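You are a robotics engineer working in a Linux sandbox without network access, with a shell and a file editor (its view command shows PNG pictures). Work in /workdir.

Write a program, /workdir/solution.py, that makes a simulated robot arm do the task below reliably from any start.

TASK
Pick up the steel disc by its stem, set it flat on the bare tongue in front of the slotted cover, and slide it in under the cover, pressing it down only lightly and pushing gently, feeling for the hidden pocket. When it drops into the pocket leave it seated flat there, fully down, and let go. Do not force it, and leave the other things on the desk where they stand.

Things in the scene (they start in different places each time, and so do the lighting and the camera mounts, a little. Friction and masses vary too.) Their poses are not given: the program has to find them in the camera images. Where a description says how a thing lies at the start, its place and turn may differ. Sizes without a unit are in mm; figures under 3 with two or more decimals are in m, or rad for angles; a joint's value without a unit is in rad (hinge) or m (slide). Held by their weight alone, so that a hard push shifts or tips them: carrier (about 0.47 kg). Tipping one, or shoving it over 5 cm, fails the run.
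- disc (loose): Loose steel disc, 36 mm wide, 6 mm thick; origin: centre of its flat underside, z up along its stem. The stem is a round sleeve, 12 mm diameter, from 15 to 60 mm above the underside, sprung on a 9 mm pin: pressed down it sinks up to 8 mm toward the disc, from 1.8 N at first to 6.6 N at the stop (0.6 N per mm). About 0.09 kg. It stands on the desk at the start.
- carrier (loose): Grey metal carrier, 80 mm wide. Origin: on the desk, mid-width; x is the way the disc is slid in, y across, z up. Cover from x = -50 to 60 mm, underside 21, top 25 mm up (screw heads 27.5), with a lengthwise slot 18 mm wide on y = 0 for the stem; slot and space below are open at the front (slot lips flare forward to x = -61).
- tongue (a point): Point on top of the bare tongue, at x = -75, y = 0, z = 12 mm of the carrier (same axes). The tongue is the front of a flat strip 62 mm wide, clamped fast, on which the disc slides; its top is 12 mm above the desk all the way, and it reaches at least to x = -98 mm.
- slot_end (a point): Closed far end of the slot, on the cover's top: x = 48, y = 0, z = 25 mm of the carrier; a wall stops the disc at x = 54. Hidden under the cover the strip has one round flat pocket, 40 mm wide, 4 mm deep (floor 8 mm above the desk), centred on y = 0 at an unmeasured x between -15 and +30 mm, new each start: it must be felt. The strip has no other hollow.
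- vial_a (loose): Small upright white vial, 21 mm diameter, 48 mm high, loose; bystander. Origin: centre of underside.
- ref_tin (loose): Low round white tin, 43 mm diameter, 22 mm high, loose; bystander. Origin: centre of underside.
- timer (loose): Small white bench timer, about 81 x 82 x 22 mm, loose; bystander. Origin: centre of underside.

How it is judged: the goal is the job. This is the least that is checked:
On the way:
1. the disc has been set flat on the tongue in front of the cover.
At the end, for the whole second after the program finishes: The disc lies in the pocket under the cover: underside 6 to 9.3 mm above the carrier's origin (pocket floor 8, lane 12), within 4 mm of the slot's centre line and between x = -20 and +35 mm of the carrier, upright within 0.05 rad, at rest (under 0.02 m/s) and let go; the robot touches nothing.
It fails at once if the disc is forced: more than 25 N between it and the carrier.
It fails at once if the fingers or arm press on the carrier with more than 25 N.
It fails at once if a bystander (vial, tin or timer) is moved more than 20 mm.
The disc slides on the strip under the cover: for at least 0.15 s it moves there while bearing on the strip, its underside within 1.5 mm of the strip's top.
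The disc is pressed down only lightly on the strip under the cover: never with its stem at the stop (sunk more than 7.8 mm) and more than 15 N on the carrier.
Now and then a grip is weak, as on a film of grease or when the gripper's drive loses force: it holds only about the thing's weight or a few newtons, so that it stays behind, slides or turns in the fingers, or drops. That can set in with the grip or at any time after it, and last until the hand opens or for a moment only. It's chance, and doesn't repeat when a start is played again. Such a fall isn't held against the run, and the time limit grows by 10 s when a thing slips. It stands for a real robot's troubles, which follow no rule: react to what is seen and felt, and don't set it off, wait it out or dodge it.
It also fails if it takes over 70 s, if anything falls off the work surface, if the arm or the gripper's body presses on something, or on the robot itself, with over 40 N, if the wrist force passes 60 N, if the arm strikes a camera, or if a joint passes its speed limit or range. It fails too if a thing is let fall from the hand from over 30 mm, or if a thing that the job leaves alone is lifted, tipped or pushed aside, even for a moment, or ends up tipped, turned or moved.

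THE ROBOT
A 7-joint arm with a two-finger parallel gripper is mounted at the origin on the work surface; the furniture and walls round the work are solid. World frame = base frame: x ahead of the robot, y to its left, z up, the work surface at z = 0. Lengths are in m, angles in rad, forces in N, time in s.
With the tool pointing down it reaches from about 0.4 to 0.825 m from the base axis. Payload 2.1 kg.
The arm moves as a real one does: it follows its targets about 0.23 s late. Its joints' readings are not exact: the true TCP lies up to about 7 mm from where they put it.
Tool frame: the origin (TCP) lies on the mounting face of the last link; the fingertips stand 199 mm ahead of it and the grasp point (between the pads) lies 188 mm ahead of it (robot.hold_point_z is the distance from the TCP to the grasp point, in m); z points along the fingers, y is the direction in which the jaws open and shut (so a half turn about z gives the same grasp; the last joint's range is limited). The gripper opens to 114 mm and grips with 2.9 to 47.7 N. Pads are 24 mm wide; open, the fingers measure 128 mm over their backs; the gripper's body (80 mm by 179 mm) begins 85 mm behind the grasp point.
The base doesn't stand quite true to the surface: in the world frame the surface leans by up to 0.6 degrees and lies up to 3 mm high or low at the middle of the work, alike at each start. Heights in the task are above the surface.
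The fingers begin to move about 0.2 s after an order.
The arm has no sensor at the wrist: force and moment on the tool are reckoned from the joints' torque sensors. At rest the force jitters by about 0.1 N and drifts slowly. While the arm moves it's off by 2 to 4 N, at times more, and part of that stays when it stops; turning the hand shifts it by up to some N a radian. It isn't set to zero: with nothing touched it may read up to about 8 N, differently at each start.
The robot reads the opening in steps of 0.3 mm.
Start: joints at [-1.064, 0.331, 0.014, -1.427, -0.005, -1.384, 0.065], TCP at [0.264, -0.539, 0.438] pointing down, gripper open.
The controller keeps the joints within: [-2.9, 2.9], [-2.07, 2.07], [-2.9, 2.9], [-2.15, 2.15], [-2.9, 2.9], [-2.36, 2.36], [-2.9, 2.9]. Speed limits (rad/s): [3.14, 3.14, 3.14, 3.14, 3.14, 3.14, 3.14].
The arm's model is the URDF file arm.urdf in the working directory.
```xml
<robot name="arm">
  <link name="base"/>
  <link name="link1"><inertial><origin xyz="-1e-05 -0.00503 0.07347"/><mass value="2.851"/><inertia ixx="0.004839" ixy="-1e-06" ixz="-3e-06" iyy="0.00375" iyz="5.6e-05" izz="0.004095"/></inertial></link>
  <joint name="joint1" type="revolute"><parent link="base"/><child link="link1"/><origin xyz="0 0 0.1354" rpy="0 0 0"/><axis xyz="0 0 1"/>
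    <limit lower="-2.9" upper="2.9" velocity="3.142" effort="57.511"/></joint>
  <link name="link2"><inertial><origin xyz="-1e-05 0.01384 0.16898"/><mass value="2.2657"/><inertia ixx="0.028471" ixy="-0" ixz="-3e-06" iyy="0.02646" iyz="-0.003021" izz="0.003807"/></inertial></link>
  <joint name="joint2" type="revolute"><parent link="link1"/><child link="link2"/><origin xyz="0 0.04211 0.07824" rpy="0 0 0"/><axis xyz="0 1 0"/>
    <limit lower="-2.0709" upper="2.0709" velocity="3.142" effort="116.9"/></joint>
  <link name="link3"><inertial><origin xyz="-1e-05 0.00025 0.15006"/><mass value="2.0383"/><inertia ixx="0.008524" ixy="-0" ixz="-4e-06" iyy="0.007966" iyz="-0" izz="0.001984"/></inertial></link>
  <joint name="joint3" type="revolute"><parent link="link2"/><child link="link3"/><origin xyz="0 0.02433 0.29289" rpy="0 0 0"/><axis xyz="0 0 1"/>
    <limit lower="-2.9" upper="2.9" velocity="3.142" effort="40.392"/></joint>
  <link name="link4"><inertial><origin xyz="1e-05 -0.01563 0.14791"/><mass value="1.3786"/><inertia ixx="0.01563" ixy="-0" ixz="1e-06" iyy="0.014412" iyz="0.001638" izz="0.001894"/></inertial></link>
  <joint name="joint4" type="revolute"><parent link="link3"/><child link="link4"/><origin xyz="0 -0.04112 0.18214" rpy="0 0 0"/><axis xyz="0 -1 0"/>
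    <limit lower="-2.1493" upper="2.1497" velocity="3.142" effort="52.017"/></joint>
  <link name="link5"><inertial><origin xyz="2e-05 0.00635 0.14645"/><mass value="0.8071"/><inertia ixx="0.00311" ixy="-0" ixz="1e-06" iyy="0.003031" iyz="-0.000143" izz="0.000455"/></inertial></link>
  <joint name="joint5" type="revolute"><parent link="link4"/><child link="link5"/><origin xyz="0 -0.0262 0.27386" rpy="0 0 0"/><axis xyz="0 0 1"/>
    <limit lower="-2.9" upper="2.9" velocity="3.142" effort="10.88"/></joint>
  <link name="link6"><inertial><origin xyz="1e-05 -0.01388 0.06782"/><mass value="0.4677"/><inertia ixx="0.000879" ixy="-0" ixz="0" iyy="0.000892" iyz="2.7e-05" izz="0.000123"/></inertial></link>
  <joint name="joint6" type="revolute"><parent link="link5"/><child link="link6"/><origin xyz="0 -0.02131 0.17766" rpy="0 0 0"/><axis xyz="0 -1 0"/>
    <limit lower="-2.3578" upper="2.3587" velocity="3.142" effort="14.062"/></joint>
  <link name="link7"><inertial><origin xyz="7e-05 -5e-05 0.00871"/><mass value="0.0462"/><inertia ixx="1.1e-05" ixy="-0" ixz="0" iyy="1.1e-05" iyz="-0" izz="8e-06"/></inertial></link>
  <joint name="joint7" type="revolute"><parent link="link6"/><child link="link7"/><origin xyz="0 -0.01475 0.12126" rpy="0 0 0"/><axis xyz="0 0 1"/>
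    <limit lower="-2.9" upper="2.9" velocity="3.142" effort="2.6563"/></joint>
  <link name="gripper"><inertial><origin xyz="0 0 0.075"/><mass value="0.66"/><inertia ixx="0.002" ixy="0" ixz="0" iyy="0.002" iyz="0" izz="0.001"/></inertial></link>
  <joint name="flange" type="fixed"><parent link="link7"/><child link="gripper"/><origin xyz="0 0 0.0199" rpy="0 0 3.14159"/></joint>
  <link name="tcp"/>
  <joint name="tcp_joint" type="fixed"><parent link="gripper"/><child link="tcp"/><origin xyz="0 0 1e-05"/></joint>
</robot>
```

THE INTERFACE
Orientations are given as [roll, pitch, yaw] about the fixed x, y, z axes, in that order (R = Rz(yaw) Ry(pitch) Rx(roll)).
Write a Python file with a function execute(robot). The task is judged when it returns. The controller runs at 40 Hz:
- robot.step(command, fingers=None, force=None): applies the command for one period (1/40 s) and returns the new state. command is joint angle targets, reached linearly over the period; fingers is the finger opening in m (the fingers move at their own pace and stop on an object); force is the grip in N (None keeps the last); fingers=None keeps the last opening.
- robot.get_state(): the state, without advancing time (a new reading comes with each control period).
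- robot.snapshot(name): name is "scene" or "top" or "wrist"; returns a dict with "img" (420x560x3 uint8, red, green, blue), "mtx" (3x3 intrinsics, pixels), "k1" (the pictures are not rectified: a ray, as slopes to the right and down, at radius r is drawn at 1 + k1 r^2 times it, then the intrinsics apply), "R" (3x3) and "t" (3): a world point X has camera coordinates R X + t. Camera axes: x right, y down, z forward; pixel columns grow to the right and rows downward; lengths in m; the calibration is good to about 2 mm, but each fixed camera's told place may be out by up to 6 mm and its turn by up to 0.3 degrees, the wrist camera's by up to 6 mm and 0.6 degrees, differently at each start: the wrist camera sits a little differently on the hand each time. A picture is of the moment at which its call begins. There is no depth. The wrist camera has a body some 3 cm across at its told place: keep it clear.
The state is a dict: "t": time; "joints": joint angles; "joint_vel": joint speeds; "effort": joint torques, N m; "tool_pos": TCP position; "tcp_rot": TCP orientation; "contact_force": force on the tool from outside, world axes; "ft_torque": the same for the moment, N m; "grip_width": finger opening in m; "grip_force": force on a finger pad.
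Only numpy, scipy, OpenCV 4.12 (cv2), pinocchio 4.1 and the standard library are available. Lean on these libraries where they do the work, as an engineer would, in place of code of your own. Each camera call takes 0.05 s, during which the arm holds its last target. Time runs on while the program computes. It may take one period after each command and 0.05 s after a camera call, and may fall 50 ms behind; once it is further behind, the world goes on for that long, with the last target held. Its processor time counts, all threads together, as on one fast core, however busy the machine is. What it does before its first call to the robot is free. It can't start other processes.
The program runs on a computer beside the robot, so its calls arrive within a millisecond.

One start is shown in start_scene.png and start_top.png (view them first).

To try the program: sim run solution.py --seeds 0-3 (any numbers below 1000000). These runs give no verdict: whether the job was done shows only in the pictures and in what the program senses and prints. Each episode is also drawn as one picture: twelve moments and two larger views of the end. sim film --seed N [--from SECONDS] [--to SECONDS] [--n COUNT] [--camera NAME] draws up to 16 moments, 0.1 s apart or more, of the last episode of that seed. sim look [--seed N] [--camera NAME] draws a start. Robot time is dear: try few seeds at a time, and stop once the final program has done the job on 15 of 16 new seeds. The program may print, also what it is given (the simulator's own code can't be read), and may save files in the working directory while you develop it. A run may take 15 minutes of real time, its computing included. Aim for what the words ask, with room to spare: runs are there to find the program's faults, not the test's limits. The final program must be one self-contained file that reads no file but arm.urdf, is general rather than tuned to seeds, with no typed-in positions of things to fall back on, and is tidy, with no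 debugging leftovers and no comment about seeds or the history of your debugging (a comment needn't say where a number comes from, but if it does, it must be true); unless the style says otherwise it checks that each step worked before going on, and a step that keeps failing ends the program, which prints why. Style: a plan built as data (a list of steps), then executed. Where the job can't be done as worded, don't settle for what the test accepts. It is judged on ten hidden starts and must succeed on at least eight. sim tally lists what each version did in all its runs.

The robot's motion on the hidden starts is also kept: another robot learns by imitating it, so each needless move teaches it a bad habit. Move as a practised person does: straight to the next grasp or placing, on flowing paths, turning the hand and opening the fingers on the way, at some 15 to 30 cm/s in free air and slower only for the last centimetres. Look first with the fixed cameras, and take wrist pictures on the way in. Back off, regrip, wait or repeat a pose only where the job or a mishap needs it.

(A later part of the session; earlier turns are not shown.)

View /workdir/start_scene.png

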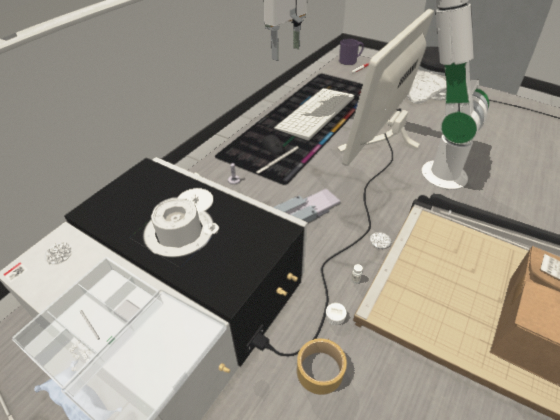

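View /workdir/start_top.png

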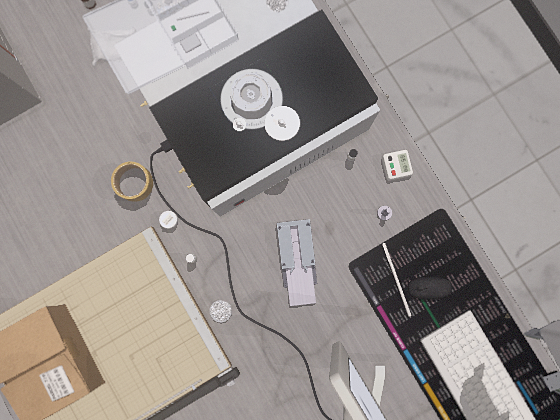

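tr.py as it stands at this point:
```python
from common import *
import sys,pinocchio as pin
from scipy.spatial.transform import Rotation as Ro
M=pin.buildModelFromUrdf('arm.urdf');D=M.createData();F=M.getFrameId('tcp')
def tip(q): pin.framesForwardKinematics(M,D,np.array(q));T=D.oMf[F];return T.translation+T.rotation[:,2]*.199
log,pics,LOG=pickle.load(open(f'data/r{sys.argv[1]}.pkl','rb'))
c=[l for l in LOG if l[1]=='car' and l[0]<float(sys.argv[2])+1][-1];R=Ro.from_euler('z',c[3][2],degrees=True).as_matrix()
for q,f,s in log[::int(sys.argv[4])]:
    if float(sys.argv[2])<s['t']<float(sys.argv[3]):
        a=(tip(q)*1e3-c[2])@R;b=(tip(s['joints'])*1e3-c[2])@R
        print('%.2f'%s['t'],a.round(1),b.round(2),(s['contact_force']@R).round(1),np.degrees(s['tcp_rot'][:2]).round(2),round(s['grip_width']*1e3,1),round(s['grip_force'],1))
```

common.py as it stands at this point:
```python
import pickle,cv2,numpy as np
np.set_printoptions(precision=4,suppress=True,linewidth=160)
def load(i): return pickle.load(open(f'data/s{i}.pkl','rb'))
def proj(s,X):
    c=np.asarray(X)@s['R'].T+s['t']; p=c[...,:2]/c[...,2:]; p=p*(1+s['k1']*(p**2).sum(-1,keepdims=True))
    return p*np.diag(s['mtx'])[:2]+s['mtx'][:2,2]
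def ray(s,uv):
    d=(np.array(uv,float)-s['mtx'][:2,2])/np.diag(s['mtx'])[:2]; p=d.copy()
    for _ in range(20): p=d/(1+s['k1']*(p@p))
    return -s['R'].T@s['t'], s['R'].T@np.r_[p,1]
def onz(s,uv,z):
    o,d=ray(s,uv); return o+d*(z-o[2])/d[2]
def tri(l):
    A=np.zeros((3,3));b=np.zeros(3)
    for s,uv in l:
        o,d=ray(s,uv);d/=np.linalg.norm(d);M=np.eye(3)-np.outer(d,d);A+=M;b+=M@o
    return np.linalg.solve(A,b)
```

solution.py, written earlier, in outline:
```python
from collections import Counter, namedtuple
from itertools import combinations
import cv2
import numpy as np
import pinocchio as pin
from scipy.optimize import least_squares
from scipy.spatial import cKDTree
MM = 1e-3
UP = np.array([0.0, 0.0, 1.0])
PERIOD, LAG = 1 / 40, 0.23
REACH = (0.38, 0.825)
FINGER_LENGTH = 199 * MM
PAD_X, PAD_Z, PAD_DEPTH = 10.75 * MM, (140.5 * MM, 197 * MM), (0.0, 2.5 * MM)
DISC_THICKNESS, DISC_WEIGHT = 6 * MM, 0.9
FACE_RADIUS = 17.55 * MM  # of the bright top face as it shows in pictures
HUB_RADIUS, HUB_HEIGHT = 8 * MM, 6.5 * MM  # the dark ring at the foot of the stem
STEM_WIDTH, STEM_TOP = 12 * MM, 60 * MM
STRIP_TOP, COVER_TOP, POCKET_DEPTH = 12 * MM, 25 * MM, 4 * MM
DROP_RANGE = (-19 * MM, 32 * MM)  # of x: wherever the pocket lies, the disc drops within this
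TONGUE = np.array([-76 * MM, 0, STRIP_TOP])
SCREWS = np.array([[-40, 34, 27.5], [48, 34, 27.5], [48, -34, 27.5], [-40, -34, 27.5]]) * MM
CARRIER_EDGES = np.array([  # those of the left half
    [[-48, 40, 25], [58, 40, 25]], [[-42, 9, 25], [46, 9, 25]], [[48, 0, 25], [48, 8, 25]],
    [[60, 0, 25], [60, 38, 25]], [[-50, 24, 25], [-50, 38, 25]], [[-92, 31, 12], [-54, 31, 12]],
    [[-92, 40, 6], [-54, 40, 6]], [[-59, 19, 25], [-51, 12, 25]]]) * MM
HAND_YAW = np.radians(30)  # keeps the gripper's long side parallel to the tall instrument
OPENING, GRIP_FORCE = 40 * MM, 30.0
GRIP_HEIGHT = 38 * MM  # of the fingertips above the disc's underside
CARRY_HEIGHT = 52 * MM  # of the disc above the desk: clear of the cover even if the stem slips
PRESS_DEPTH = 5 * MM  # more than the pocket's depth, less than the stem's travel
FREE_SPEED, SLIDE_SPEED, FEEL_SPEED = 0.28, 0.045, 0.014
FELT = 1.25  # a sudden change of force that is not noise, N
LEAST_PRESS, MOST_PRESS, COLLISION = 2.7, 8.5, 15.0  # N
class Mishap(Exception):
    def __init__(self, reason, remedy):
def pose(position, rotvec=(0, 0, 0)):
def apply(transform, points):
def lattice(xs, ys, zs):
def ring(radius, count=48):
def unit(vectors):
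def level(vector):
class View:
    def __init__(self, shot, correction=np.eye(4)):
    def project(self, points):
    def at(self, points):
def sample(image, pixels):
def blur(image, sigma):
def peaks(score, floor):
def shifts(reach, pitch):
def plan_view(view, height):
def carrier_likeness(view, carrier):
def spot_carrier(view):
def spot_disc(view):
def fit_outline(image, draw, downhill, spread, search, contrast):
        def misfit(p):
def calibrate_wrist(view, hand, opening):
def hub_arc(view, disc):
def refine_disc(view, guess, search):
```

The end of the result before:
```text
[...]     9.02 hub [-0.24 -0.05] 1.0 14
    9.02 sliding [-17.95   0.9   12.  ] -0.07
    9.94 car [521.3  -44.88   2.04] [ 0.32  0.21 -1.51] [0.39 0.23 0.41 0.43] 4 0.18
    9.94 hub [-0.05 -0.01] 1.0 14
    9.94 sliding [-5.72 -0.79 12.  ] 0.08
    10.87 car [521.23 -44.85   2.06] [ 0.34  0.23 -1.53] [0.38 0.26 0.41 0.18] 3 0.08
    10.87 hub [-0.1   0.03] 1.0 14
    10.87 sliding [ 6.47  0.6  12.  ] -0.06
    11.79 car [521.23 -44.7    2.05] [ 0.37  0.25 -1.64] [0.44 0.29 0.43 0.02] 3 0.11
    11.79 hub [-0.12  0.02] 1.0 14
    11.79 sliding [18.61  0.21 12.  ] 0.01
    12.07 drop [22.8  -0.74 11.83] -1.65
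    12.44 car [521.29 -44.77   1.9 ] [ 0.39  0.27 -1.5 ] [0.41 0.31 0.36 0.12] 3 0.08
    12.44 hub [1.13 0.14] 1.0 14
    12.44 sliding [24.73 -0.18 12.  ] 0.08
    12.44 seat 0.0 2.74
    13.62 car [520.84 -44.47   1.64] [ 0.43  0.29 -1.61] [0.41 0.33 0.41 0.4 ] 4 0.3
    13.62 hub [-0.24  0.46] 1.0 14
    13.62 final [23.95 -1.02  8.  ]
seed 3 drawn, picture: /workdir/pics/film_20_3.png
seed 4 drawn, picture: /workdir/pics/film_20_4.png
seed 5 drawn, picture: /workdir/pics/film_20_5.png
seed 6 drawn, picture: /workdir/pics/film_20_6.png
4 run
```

```bash
cd /workdir; python3 show.py 3 6; cp z.png za.png; cp z2.png zb.png; python3 show.py 6 6; python3 tr.py 5 7 12.6 6;python3 tr.py 6 7.2 8.3 1
```

View /workdir/za.png

View /workdir/z2.png

View /workdir/pics/film_20_5.png

```text
7.12 [-76.2  -0.5  46.5] [-76.02  -0.76  47.08] [-8.1  4.3  4.7] [179.98  -0.02] 11.1 30.0
7.27 [-72.8  -0.3  46.4] [-76.01  -0.77  46.72] [-8.1  4.   5.4] [179.98  -0.01] 11.1 30.0
7.42 [-66.1  -0.1  46.5] [-75.81  -0.77  45.35] [-8.8  3.7  6. ] [-179.91    0.17] 11.1 30.0
7.57 [-59.4   0.1  46.8] [-70.48  -0.85  45.42] [-8.8  2.8  5.8] [-179.92    0.14] 11.1 30.0
7.72 [-52.6   0.3  47.1] [-64.27  -0.93  45.62] [-8.4  3.7  6.5] [-179.92    0.14] 11.1 30.0
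7.87 [-45.9   0.5  47.4] [-57.31  -1.02  46.1 ] [-8.8  4.1  5.8] [-179.94    0.11] 11.1 30.0
8.02 [-39.1   0.7  47.4] [-49.74  -0.43  46.75] [-8.5  3.5  5.6] [-179.97    0.05] 11.1 30.0
8.17 [-32.4   0.7  47.3] [-42.55   0.32  47.09] [-9.5  2.7  5.2] [-179.99    0.02] 11.1 30.0
8.32 [-25.6   0.5  47.1] [-35.61   0.74  47.16] [-8.9  3.6  4.7] [-179.99    0.01] 11.1 30.0
8.52 [-21.    0.2  46.9] [-26.76   0.78  47.11] [-9.   3.8  5.2] [180.    -0.01] 11.1 30.0
8.67 [-18.8  -0.1  46.7] [-22.77   0.8   46.96] [-9.4  4.1  5.1] [-179.99   -0.  ] 11.1 30.0
8.82 [-16.7  -0.4  46.6] [-20.03   0.78  46.86] [-9.5  4.1  5.8] [-180.   -0.] 11.1 30.0
8.97 [-14.6  -0.7  46.6] [-17.73   0.73  46.72] [-9.1  4.3  5.7] [-179.99   -0.01] 11.1 30.0
9.17 [-12.5  -0.9  46.5] [-15.18   0.14  46.63] [-9.2  4.1  5.5] [-179.99   -0.01] 11.1 30.0
9.32 [-10.4  -1.   46.5] [-13.32  -0.23  46.56] [-9.1  3.2  5.3] [-179.99   -0.01] 11.1 30.0
9.47 [-8.3 -0.9 46.5] [-11.32  -0.62  46.52] [-8.6  2.4  5. ] [-180.   -0.] 11.1 30.0
9.62 [-6.2 -0.8 46.5] [-9.27 -0.85 46.51] [-8.2  2.4  5.5] [180.   0.] 11.1 30.0
9.77 [-4.1 -0.6 46.5] [-7.18 -0.89 46.51] [-8.4  2.3  5.1] [180.   0.] 11.1 30.0
9.97 [-2.  -0.3 46.5] [-4.45 -0.93 46.47] [-8.6  3.   5. ] [-180.    0.] 11.1 30.0
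10.12 [ 0.1 -0.1 46.5] [-2.7  -0.93 46.5 ] [-8.9  3.5  5.3] [-180.   -0.] 11.1 30.0
10.27 [ 2.2  0.1 46.5] [-0.85 -0.95 46.49] [-8.6  3.3  5.2] [-179.99   -0.  ] 11.1 30.0
10.42 [ 4.3  0.4 46.5] [ 1.22 -0.86 46.53] [-9.3  2.6  5.7] [179.99   0.  ] 11.1 30.0
10.57 [ 6.4  0.5 46.5] [ 3.37 -0.27 46.56] [-8.9  2.5  5.8] [179.98  -0.  ] 11.1 30.0
10.72 [ 8.5  0.5 46.5] [ 5.41  0.3  46.53] [-9.8  2.7  6.3] [179.99   0.  ] 11.1 30.0
10.92 [10.6  0.3 46.5] [ 8.13  0.65 46.5 ] [-10.    2.9   6. ] [-179.99    0.  ] 11.1 30.0
11.07 [12.7  0.1 46.5] [ 9.85  0.71 46.49] [-10.3   2.7   5.9] [-179.99    0.  ] 11.1 30.0
11.22 [14.8 -0.1 46.5] [11.76  0.71 46.49] [-9.7  2.7  5.9] [-179.99    0.  ] 11.1 30.0
11.37 [16.9 -0.4 46.5] [13.83  0.74 46.51] [-9.8  2.4  5.8] [-179.98   -0.  ] 11.1 30.0
11.52 [19.  -0.6 46.5] [15.93  0.79 46.5 ] [-9.4  2.7  6.1] [-179.98   -0.  ] 11.1 30.0
11.67 [21.1 -0.9 46.5] [18.    0.54 46.49] [-9.1  2.5  6.1] [-179.98   -0.  ] 11.1 30.0
11.87 [23.2 -0.9 46.6] [20.58 -0.07 46.47] [-9.4  2.6  5.5] [-179.98    0.01] 11.1 30.0
12.02 [25.3 -0.9 46.6] [22.3  -0.49 46.45] [-9.8  3.2  5.6] [-179.99    0.02] 11.1 30.0
12.17 [24.3 -0.7 46.3] [24.17 -0.85 46.13] [-9.3  2.5  3.4] [-180.    0.] 11.1 30.0
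12.32 [24.3 -0.7 46.3] [24.29 -0.89 46.11] [-9.6  2.2  3.3] [-179.99    0.02] 11.1 30.0
12.52 [24.3 -0.7 46.3] [24.32 -0.88 46.12] [-9.6  2.1  3.8] [-179.99    0.01] 11.1 30.0
7.22 [-75.9  -0.2  49.9] [-75.92  -0.36  53.41] [ 2.1 -2.2 -1.1] [180.  -0.] 11.1 30.0
7.24 [-75.9  -0.2  49.5] [-75.87  -0.34  53.01] [ 2. -2. -1.] [180.    -0.01] 11.1 30.0
7.27 [-75.9  -0.2  49.2] [-75.87  -0.36  52.58] [ 2. -2. -1.] [180.    -0.01] 11.1 30.0
7.29 [-75.9  -0.2  48.8] [-75.88  -0.36  52.18] [ 2.5 -1.9 -1.1] [180.    -0.01] 11.1 30.0
7.32 [-75.9  -0.2  48.5] [-75.85  -0.36  51.79] [ 2.2 -1.9 -1. ] [179.99  -0.01] 11.1 30.0
7.34 [-75.9  -0.2  48.1] [-75.86  -0.35  51.39] [ 2.2 -1.4 -1. ] [180.    -0.01] 11.1 30.0
7.37 [-75.9  -0.2  47.8] [-75.88  -0.39  50.99] [ 2.5 -1.4 -1.1] [180.  -0.] 11.1 30.0
7.39 [-75.9  -0.2  47.4] [-75.87  -0.34  50.63] [ 2.4 -1.5 -1.3] [180.  -0.] 11.1 30.0
7.42 [-75.9  -0.2  47.1] [-75.86  -0.36  50.26] [ 2.1 -1.6 -1.4] [180.    -0.01] 11.1 30.0
7.44 [-75.9  -0.2  46.7] [-75.84  -0.38  49.92] [ 2.1 -1.7 -1.4] [179.99  -0.01] 11.1 30.0
7.47 [-75.9  -0.2  46.4] [-75.78  -0.38  49.68] [ 2.3 -1.4  0.7] [179.99  -0.01] 11.1 30.0
7.49 [-75.9  -0.2  46. ] [-75.75  -0.35  49.58] [ 1.7 -1.5  1.3] [179.99   0.  ] 11.1 30.0
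7.52 [-75.9  -0.2  46. ] [-75.77  -0.37  49.26] [ 1.1 -1.7  1.3] [179.99   0.01] 11.1 30.0
7.54 [-75.9  -0.2  45.9] [-75.78  -0.36  48.94] [ 1.5 -1.6  1.4] [180.     0.01] 11.1 30.0
7.57 [-75.9  -0.2  45.7] [-75.76  -0.38  48.61] [ 1.2 -1.5  1.7] [179.99   0.  ] 11.1 30.0
7.59 [-75.9  -0.2  45.3] [-75.77  -0.37  48.29] [ 0.9 -1.7  1.6] [180.   0.] 11.1 30.0
7.62 [-75.9  -0.2  45. ] [-75.74  -0.38  48.01] [ 1.2 -1.7  1.7] [179.99  -0.  ] 11.1 30.0
7.64 [-75.9  -0.2  44.8] [-75.72  -0.37  47.73] [ 0.8 -1.4  1.9] [179.99  -0.01] 11.1 30.0
7.67 [-75.9  -0.2  44.7] [-75.72  -0.37  47.43] [ 1.  -1.7  1.7] [179.99  -0.01] 11.1 30.0
7.69 [-75.9  -0.2  44.7] [-75.71  -0.35  47.14] [ 1.1 -1.8  2. ] [179.99  -0.01] 11.1 30.0
7.72 [-75.9  -0.2  44.7] [-75.72  -0.37  46.86] [ 0.8 -1.7  2.1] [179.99  -0.01] 11.1 30.0
7.74 [-75.9  -0.2  44.7] [-75.72  -0.38  46.6 ] [ 1.  -1.6  2.1] [179.99  -0.01] 11.1 30.0
7.77 [-75.9  -0.2  44.7] [-75.72  -0.36  46.33] [ 1.1 -1.4  2.3] [179.99  -0.01] 11.1 30.0
7.79 [-75.9  -0.2  44.7] [-75.72  -0.37  46.15] [ 1.3 -1.2  2.3] [179.99  -0.01] 11.1 30.0
7.82 [-75.9  -0.2  44.7] [-75.71  -0.37  45.97] [ 1.5 -1.3  2.5] [179.99  -0.01] 11.1 30.0
7.84 [-75.9  -0.2  44.7] [-75.72  -0.37  45.81] [ 1.4 -1.2  2.4] [179.99  -0.01] 11.1 30.0
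7.87 [-75.9  -0.2  44.7] [-75.72  -0.36  45.66] [ 1.5 -1.2  2.5] [179.99  -0.01] 11.1 30.0
7.89 [-75.9  -0.2  44.7] [-75.72  -0.37  45.53] [ 1.4 -1.   2.3] [179.99  -0.01] 11.1 30.0
7.92 [-75.9  -0.2  44.7] [-75.71  -0.38  45.45] [ 1.1 -1.1  2.6] [179.99  -0.02] 11.1 30.0
7.94 [-75.9  -0.3  44.8] [-75.73  -0.39  45.34] [ 1.2 -1.1  2.8] [179.99  -0.01] 11.1 30.0
7.97 [-75.7  -0.3  45.3] [-75.71  -0.37  45.27] [ 1.3 -1.   2.7] [179.99  -0.02] 11.1 30.0
7.99 [-75.7  -0.4  45.4] [-75.73  -0.37  45.21] [ 1.2 -0.9  2.8] [179.99  -0.02] 11.1 30.0
8.02 [-75.7  -0.4  45.4] [-75.73  -0.38  45.18] [ 1.3 -1.   2.7] [179.99  -0.01] 11.1 30.0
8.04 [-75.7  -0.4  45.4] [-75.73  -0.37  45.18] [ 1.3 -0.9  2.6] [179.99  -0.01] 11.1 30.0
8.07 [-75.7  -0.4  45.4] [-75.7   -0.37  45.19] [ 1.3 -1.   2.7] [179.99  -0.02] 11.1 30.0
8.09 [-75.7  -0.4  45.4] [-75.7   -0.34  45.2 ] [ 1.2 -0.8  2.7] [179.99  -0.02] 11.1 30.0
8.12 [-75.7  -0.4  45.4] [-75.72  -0.38  45.19] [ 1.3 -0.9  2.8] [179.99  -0.01] 11.1 30.0
8.14 [-75.7  -0.4  45.4] [-75.62  -0.33  45.15] [ 1.5 -1.  -0.2] [179.98  -0.04] 12.4 0.0
8.17 [-75.7  -0.4  45.4] [-75.12  -0.13  44.89] [ 2.3 -0.8 -2. ] [179.94  -0.13] 14.3 0.0
8.19 [-75.7  -0.4  45.4] [-74.74   0.01  44.73] [ 2.1 -0.3 -1.7] [179.92  -0.19] 16.8 0.0
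8.22 [-75.7  -0.4  45.4] [-74.38   0.16  44.74] [ 1.9 -0.1 -1.7] [179.89  -0.25] 19.7 0.0
8.24 [-75.7  -0.4  45.4] [-74.11   0.31  44.74] [ 2.2 -0.1 -1.7] [179.88  -0.3 ] 22.5 0.0
8.27 [-75.7  -0.4  45.4] [-73.96   0.37  44.75] [ 2.3  0.2 -1.7] [179.87  -0.32] 26.0 0.0
8.29 [-75.7  -0.4  45.5] [-74.28   0.29  44.74] [ 2.  -0.2 -1.5] [179.89  -0.27] 29.2 0.0
```

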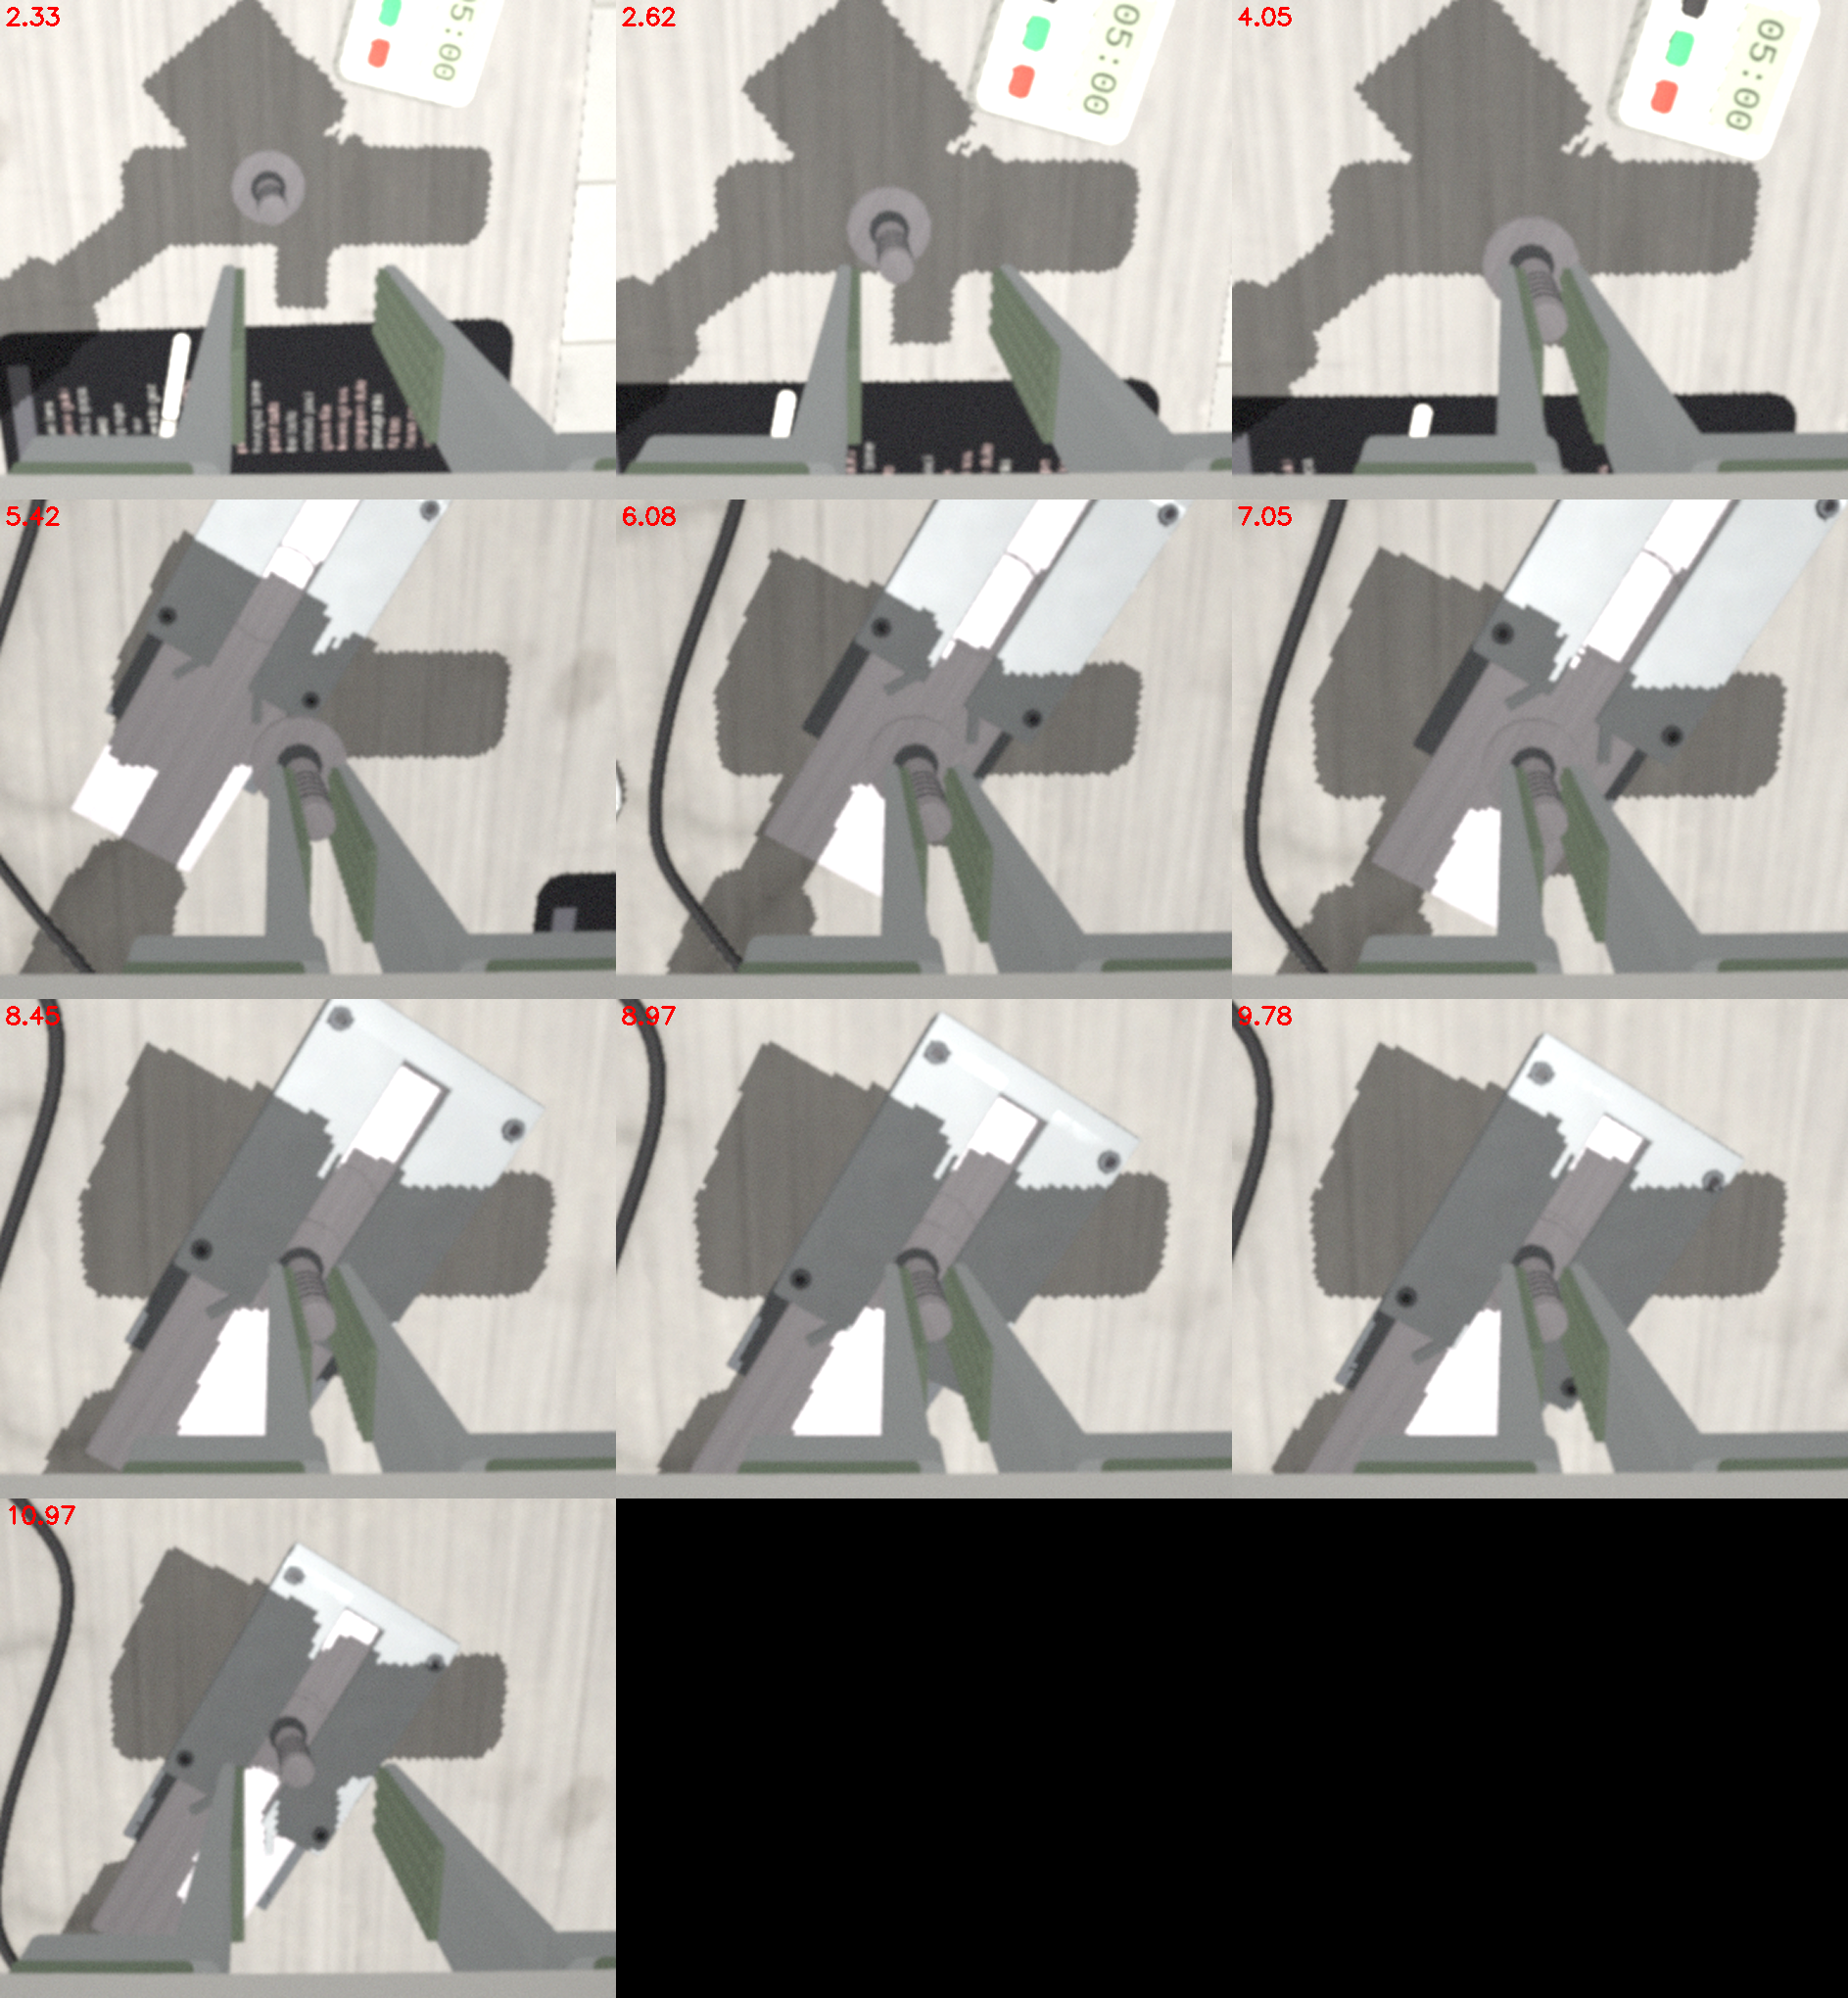

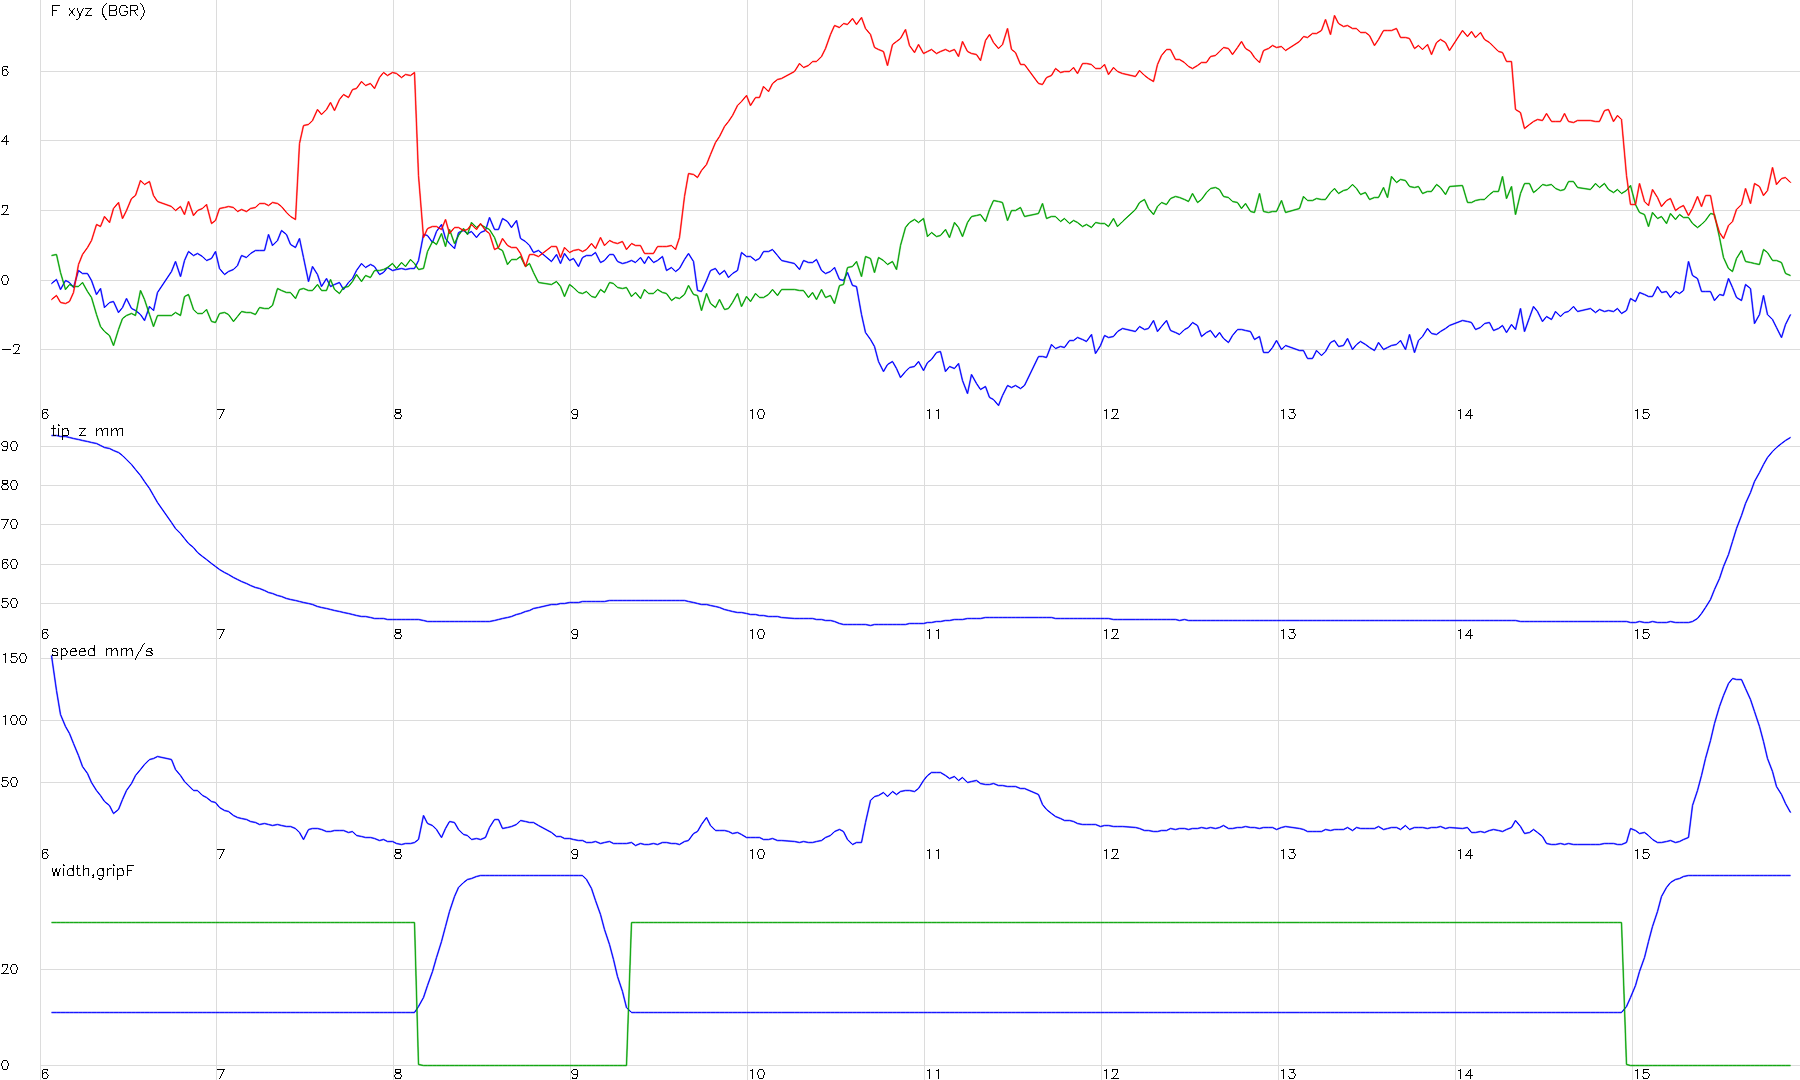

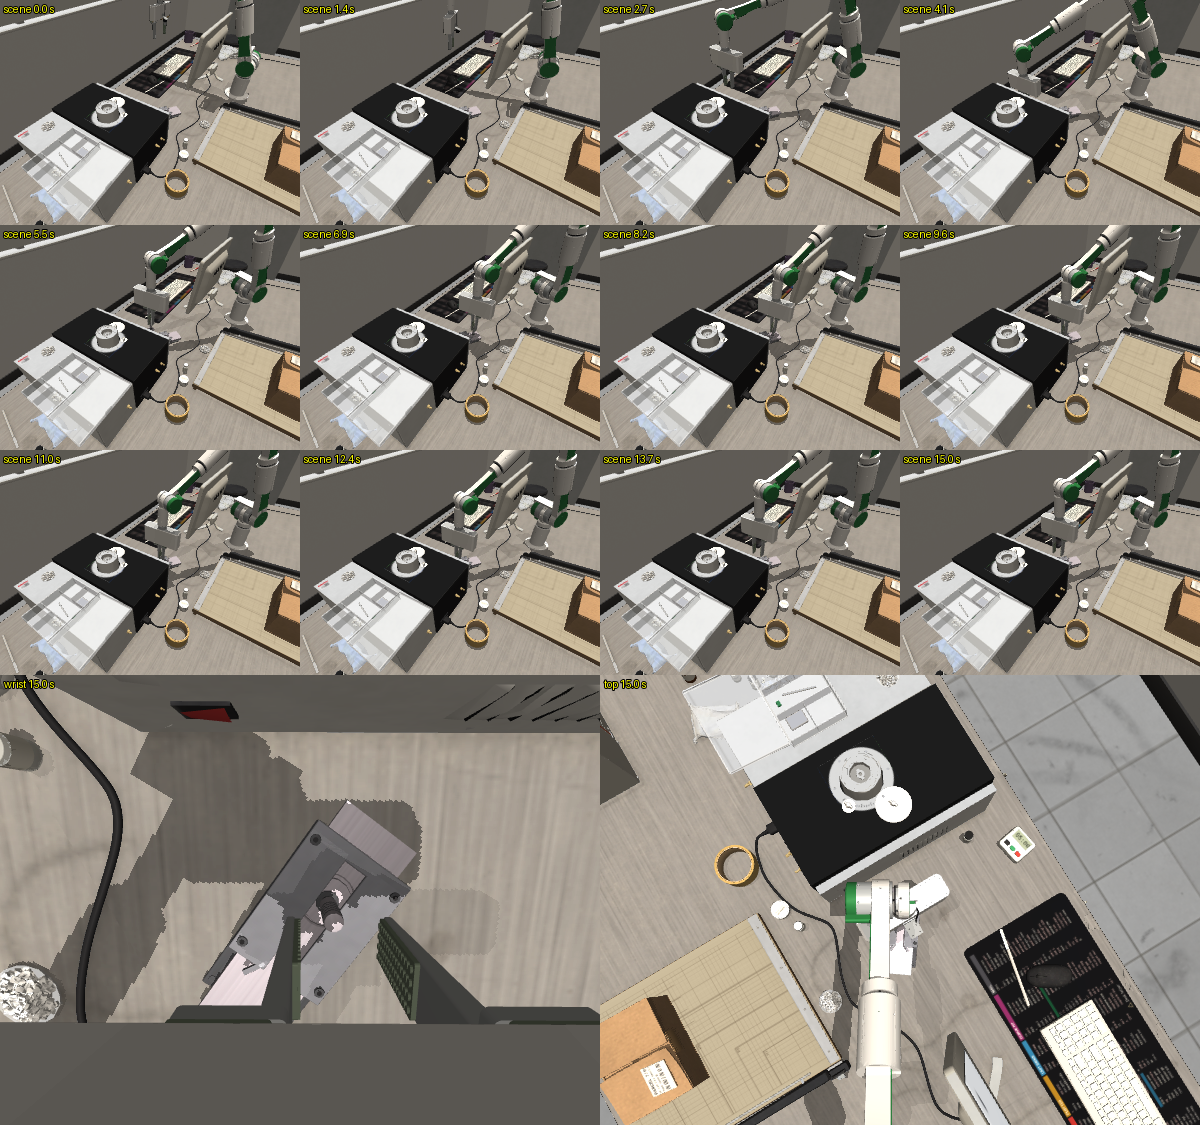

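```bash
cd /workdir; cat > t6.py <<'E'
from common import *
from solution import *
np.set_printoptions(precision=2,linewidth=220)
A=[]
for r in range(1,7):
    log,pics,LOG=pickle.load(open(f'data/r{r}.pkl','rb'))
    corr=pose([l for l in LOG if l[1]=='cal'][0][2]*1e-3);st=pics[0][1]
    H=pin.SE3(pin.rpy.rpyToMatrix(np.array(st['tcp_rot'])),st['tool_pos']).homogeneous
    tc=apply(View(pics[0][2],corr).extrinsic,apply(H,UP*.199));ref=None
    pts=lattice(5.5*MM,np.array([-3,-1,1])*MM,np.arange(12,70)*MM-GRIP_HEIGHT)@pin.rpy.rpyToMatrix(0,0,HAND_YAW).T
    ds=np.arange(-3,8.1,.5)
    for n,s,p in pics[4:]:
        if s['grip_width']>.02: ref=None;continue
        v=View(p,corr);tip=apply(v.camera,tc)
        prof=v.at(tip+pts+ds[:,None,None,None]*MM*UP).mean(1)
        if ref is not None:
            c=np.corrcoef(ref,prof)[0,1:];print(r,'%.2f'%s['t'],ds[c.argmax()],c[2::1][:18])
        ref=prof[6]
    F=np.array([s['contact_force'][2] for q,f,s in log]);P=np.array([s['tool_pos'] for q,f,s in log]);t=np.array([s['t'] for q,f,s in log])
    for i in range(8,len(F)):
        A.append((np.linalg.norm(P[i]-P[i-3])/(t[i]-t[i-3]),F[i-1:i+1].mean()-F[i-5:i-2].mean()))
A=np.array(A)
for a,b in((0,.005),(.005,.02),(.02,.04),(.04,.08),(.08,.16),(.16,.4)):
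    k=(A[:,0]>a)&(A[:,0]<=b);print(a,b,k.sum(),np.median(abs(A[k,1]))*1.48)
E
python3 t6.py
```

```text
1 4.65 0.0 [0.94 0.96 0.98 0.99 1.   0.99 0.98 0.96 0.94 0.92 0.9  0.87 0.85 0.82 0.79 0.76 0.74 0.71]
1 5.12 0.0 [0.93 0.96 0.98 0.99 1.   0.99 0.99 0.97 0.95 0.93 0.9  0.87 0.85 0.82 0.79 0.76 0.73 0.7 ]
1 6.85 0.0 [0.95 0.96 0.98 0.99 0.99 0.98 0.97 0.96 0.94 0.92 0.89 0.87 0.85 0.82 0.79 0.76 0.74 0.71]
1 8.20 0.0 [0.95 0.97 0.99 0.99 1.   0.99 0.98 0.96 0.94 0.92 0.9  0.88 0.85 0.83 0.8  0.78 0.75 0.72]
1 8.70 0.0 [0.95 0.97 0.98 0.99 0.99 0.99 0.98 0.96 0.94 0.92 0.9  0.88 0.86 0.84 0.81 0.78 0.75 0.72]
1 9.62 0.0 [0.94 0.96 0.98 0.99 1.   0.99 0.98 0.97 0.95 0.93 0.91 0.89 0.87 0.84 0.82 0.79 0.76 0.73]
1 10.15 0.5 [0.93 0.95 0.97 0.98 0.99 0.99 0.99 0.98 0.96 0.94 0.92 0.9  0.88 0.85 0.83 0.8  0.78 0.75]
2 5.26 0.0 [0.89 0.93 0.96 0.98 0.99 0.99 0.96 0.93 0.89 0.85 0.79 0.75 0.7  0.65 0.6  0.55 0.49 0.44]
2 5.73 -0.5 [0.89 0.92 0.94 0.95 0.95 0.94 0.91 0.87 0.82 0.76 0.7  0.65 0.59 0.54 0.49 0.44 0.4  0.35]
2 7.53 0.0 [0.84 0.87 0.9  0.92 0.93 0.92 0.91 0.89 0.86 0.83 0.79 0.75 0.72 0.68 0.65 0.61 0.57 0.52]
2 8.91 0.0 [0.92 0.95 0.97 0.98 0.99 0.98 0.96 0.94 0.9  0.87 0.82 0.78 0.74 0.7  0.66 0.61 0.57 0.53]
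2 9.46 0.0 [0.92 0.95 0.98 0.99 0.99 0.99 0.97 0.95 0.92 0.88 0.84 0.8  0.76 0.71 0.67 0.62 0.58 0.53]
2 10.38 1.5 [0.78 0.82 0.86 0.89 0.92 0.94 0.95 0.96 0.96 0.95 0.94 0.93 0.92 0.89 0.87 0.84 0.81 0.77]
2 11.31 -1.0 [0.94 0.95 0.96 0.96 0.95 0.93 0.9  0.86 0.82 0.78 0.74 0.7  0.67 0.63 0.6  0.57 0.54 0.5 ]
2 12.23 0.0 [0.9  0.94 0.97 0.98 0.98 0.97 0.95 0.92 0.88 0.84 0.8  0.76 0.72 0.68 0.63 0.59 0.55 0.51]
2 12.98 0.5 [0.82 0.86 0.9  0.93 0.94 0.95 0.94 0.92 0.89 0.85 0.8  0.75 0.69 0.64 0.59 0.53 0.48 0.43]
3 5.42 0.0 [0.91 0.94 0.97 0.99 0.99 0.99 0.98 0.96 0.93 0.9  0.87 0.84 0.81 0.78 0.74 0.71 0.67 0.63]
3 6.08 0.0 [0.93 0.95 0.97 0.99 0.99 0.99 0.97 0.95 0.92 0.9  0.87 0.85 0.82 0.8  0.77 0.74 0.7  0.67]
3 7.05 0.0 [0.92 0.95 0.97 0.99 0.99 0.99 0.98 0.96 0.93 0.91 0.88 0.85 0.82 0.79 0.76 0.73 0.69 0.65]
3 8.45 0.0 [0.92 0.95 0.97 0.99 1.   0.99 0.98 0.96 0.94 0.91 0.89 0.86 0.84 0.81 0.78 0.74 0.71 0.67]
3 8.97 0.0 [0.91 0.94 0.96 0.98 0.99 0.99 0.98 0.96 0.94 0.91 0.89 0.86 0.83 0.81 0.77 0.74 0.7  0.66]
3 9.78 0.0 [0.94 0.96 0.98 0.99 0.99 0.98 0.96 0.94 0.92 0.89 0.86 0.84 0.81 0.78 0.75 0.72 0.69 0.65]
4 5.83 0.0 [0.96 0.98 0.99 1.   1.   1.   0.99 0.98 0.96 0.95 0.93 0.91 0.89 0.87 0.85 0.83 0.8  0.78]
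4 6.43 0.0 [0.96 0.97 0.99 0.99 1.   1.   0.99 0.98 0.97 0.96 0.94 0.92 0.9  0.88 0.86 0.84 0.82 0.8 ]
4 7.73 0.0 [0.97 0.98 0.99 1.   1.   0.99 0.99 0.98 0.96 0.95 0.93 0.91 0.89 0.87 0.85 0.83 0.81 0.78]
4 9.11 0.0 [0.97 0.98 0.99 1.   1.   1.   0.99 0.98 0.97 0.95 0.94 0.92 0.9  0.88 0.86 0.84 0.82 0.79]
4 9.61 0.0 [0.96 0.98 0.99 0.99 1.   1.   0.99 0.98 0.97 0.96 0.95 0.93 0.91 0.89 0.87 0.85 0.83 0.81]
4 10.51 0.0 [0.97 0.99 0.99 1.   1.   0.99 0.99 0.98 0.96 0.95 0.93 0.91 0.89 0.87 0.85 0.83 0.81 0.78]
4 11.43 0.0 [0.97 0.98 0.99 1.   1.   1.   0.99 0.98 0.97 0.95 0.94 0.92 0.9  0.88 0.86 0.84 0.82 0.8 ]
4 12.51 0.5 [0.95 0.97 0.98 0.99 1.   1.   0.99 0.99 0.98 0.97 0.95 0.93 0.92 0.9  0.88 0.86 0.83 0.81]
5 5.29 0.0 [0.95 0.97 0.98 0.99 0.99 0.99 0.98 0.97 0.96 0.94 0.92 0.9  0.88 0.86 0.83 0.81 0.78 0.75]
5 5.92 0.0 [0.96 0.98 0.99 0.99 0.99 0.99 0.98 0.97 0.96 0.94 0.92 0.9  0.88 0.86 0.83 0.81 0.78 0.75]
5 7.04 0.5 [0.94 0.96 0.97 0.98 0.99 0.99 0.98 0.97 0.96 0.95 0.93 0.91 0.9  0.87 0.85 0.83 0.8  0.78]
5 8.44 0.0 [0.94 0.96 0.98 0.99 0.99 0.99 0.98 0.97 0.96 0.95 0.93 0.91 0.89 0.87 0.85 0.82 0.79 0.76]
5 8.97 0.0 [0.96 0.97 0.99 0.99 0.99 0.99 0.98 0.97 0.96 0.94 0.92 0.91 0.89 0.87 0.85 0.82 0.8  0.77]
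5 9.89 0.0 [0.97 0.98 0.99 0.99 0.99 0.99 0.99 0.98 0.97 0.95 0.94 0.92 0.9  0.88 0.86 0.84 0.81 0.79]
5 10.82 0.0 [0.96 0.97 0.98 0.99 0.99 0.99 0.99 0.98 0.96 0.95 0.93 0.91 0.89 0.87 0.85 0.82 0.8  0.77]
5 11.74 -0.5 [0.97 0.98 0.99 0.99 0.99 0.98 0.97 0.96 0.95 0.93 0.92 0.9  0.89 0.87 0.85 0.83 0.8  0.78]
5 12.39 1.0 [0.93 0.95 0.96 0.97 0.98 0.98 0.98 0.98 0.97 0.96 0.95 0.94 0.92 0.9  0.89 0.86 0.84 0.81]
6 5.99 0.0 [0.96 0.98 0.99 0.99 1.   0.99 0.99 0.98 0.97 0.95 0.94 0.92 0.9  0.89 0.87 0.85 0.83 0.8 ]
6 6.67 0.5 [0.95 0.97 0.98 0.99 0.99 0.99 0.99 0.98 0.97 0.96 0.95 0.93 0.91 0.9  0.88 0.86 0.83 0.81]
6 11.57 0.0 [0.97 0.98 0.99 0.99 1.   0.99 0.99 0.98 0.97 0.95 0.94 0.92 0.9  0.89 0.87 0.85 0.83 0.81]
6 12.12 0.0 [0.96 0.98 0.99 1.   1.   0.99 0.99 0.98 0.97 0.95 0.94 0.92 0.9  0.88 0.86 0.84 0.82 0.8 ]
6 13.04 0.0 [0.96 0.98 0.99 0.99 1.   1.   0.99 0.98 0.97 0.96 0.94 0.93 0.91 0.89 0.87 0.85 0.83 0.8 ]
6 13.97 -0.5 [0.98 0.99 1.   1.   1.   0.99 0.98 0.97 0.96 0.94 0.93 0.91 0.89 0.87 0.84 0.82 0.8  0.78]
6 14.69 0.5 [0.95 0.97 0.98 0.99 1.   1.   0.99 0.99 0.98 0.97 0.95 0.94 0.92 0.91 0.89 0.87 0.84 0.82]
0 0.005 384 0.22220268169540439
0.005 0.02 935 0.30316494899227275
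0.02 0.04 202 0.3678530026239494
0.04 0.08 470 0.4498571069620413
0.08 0.16 359 0.6093150790775422
0.16 0.4 609 0.7779842882251431
```

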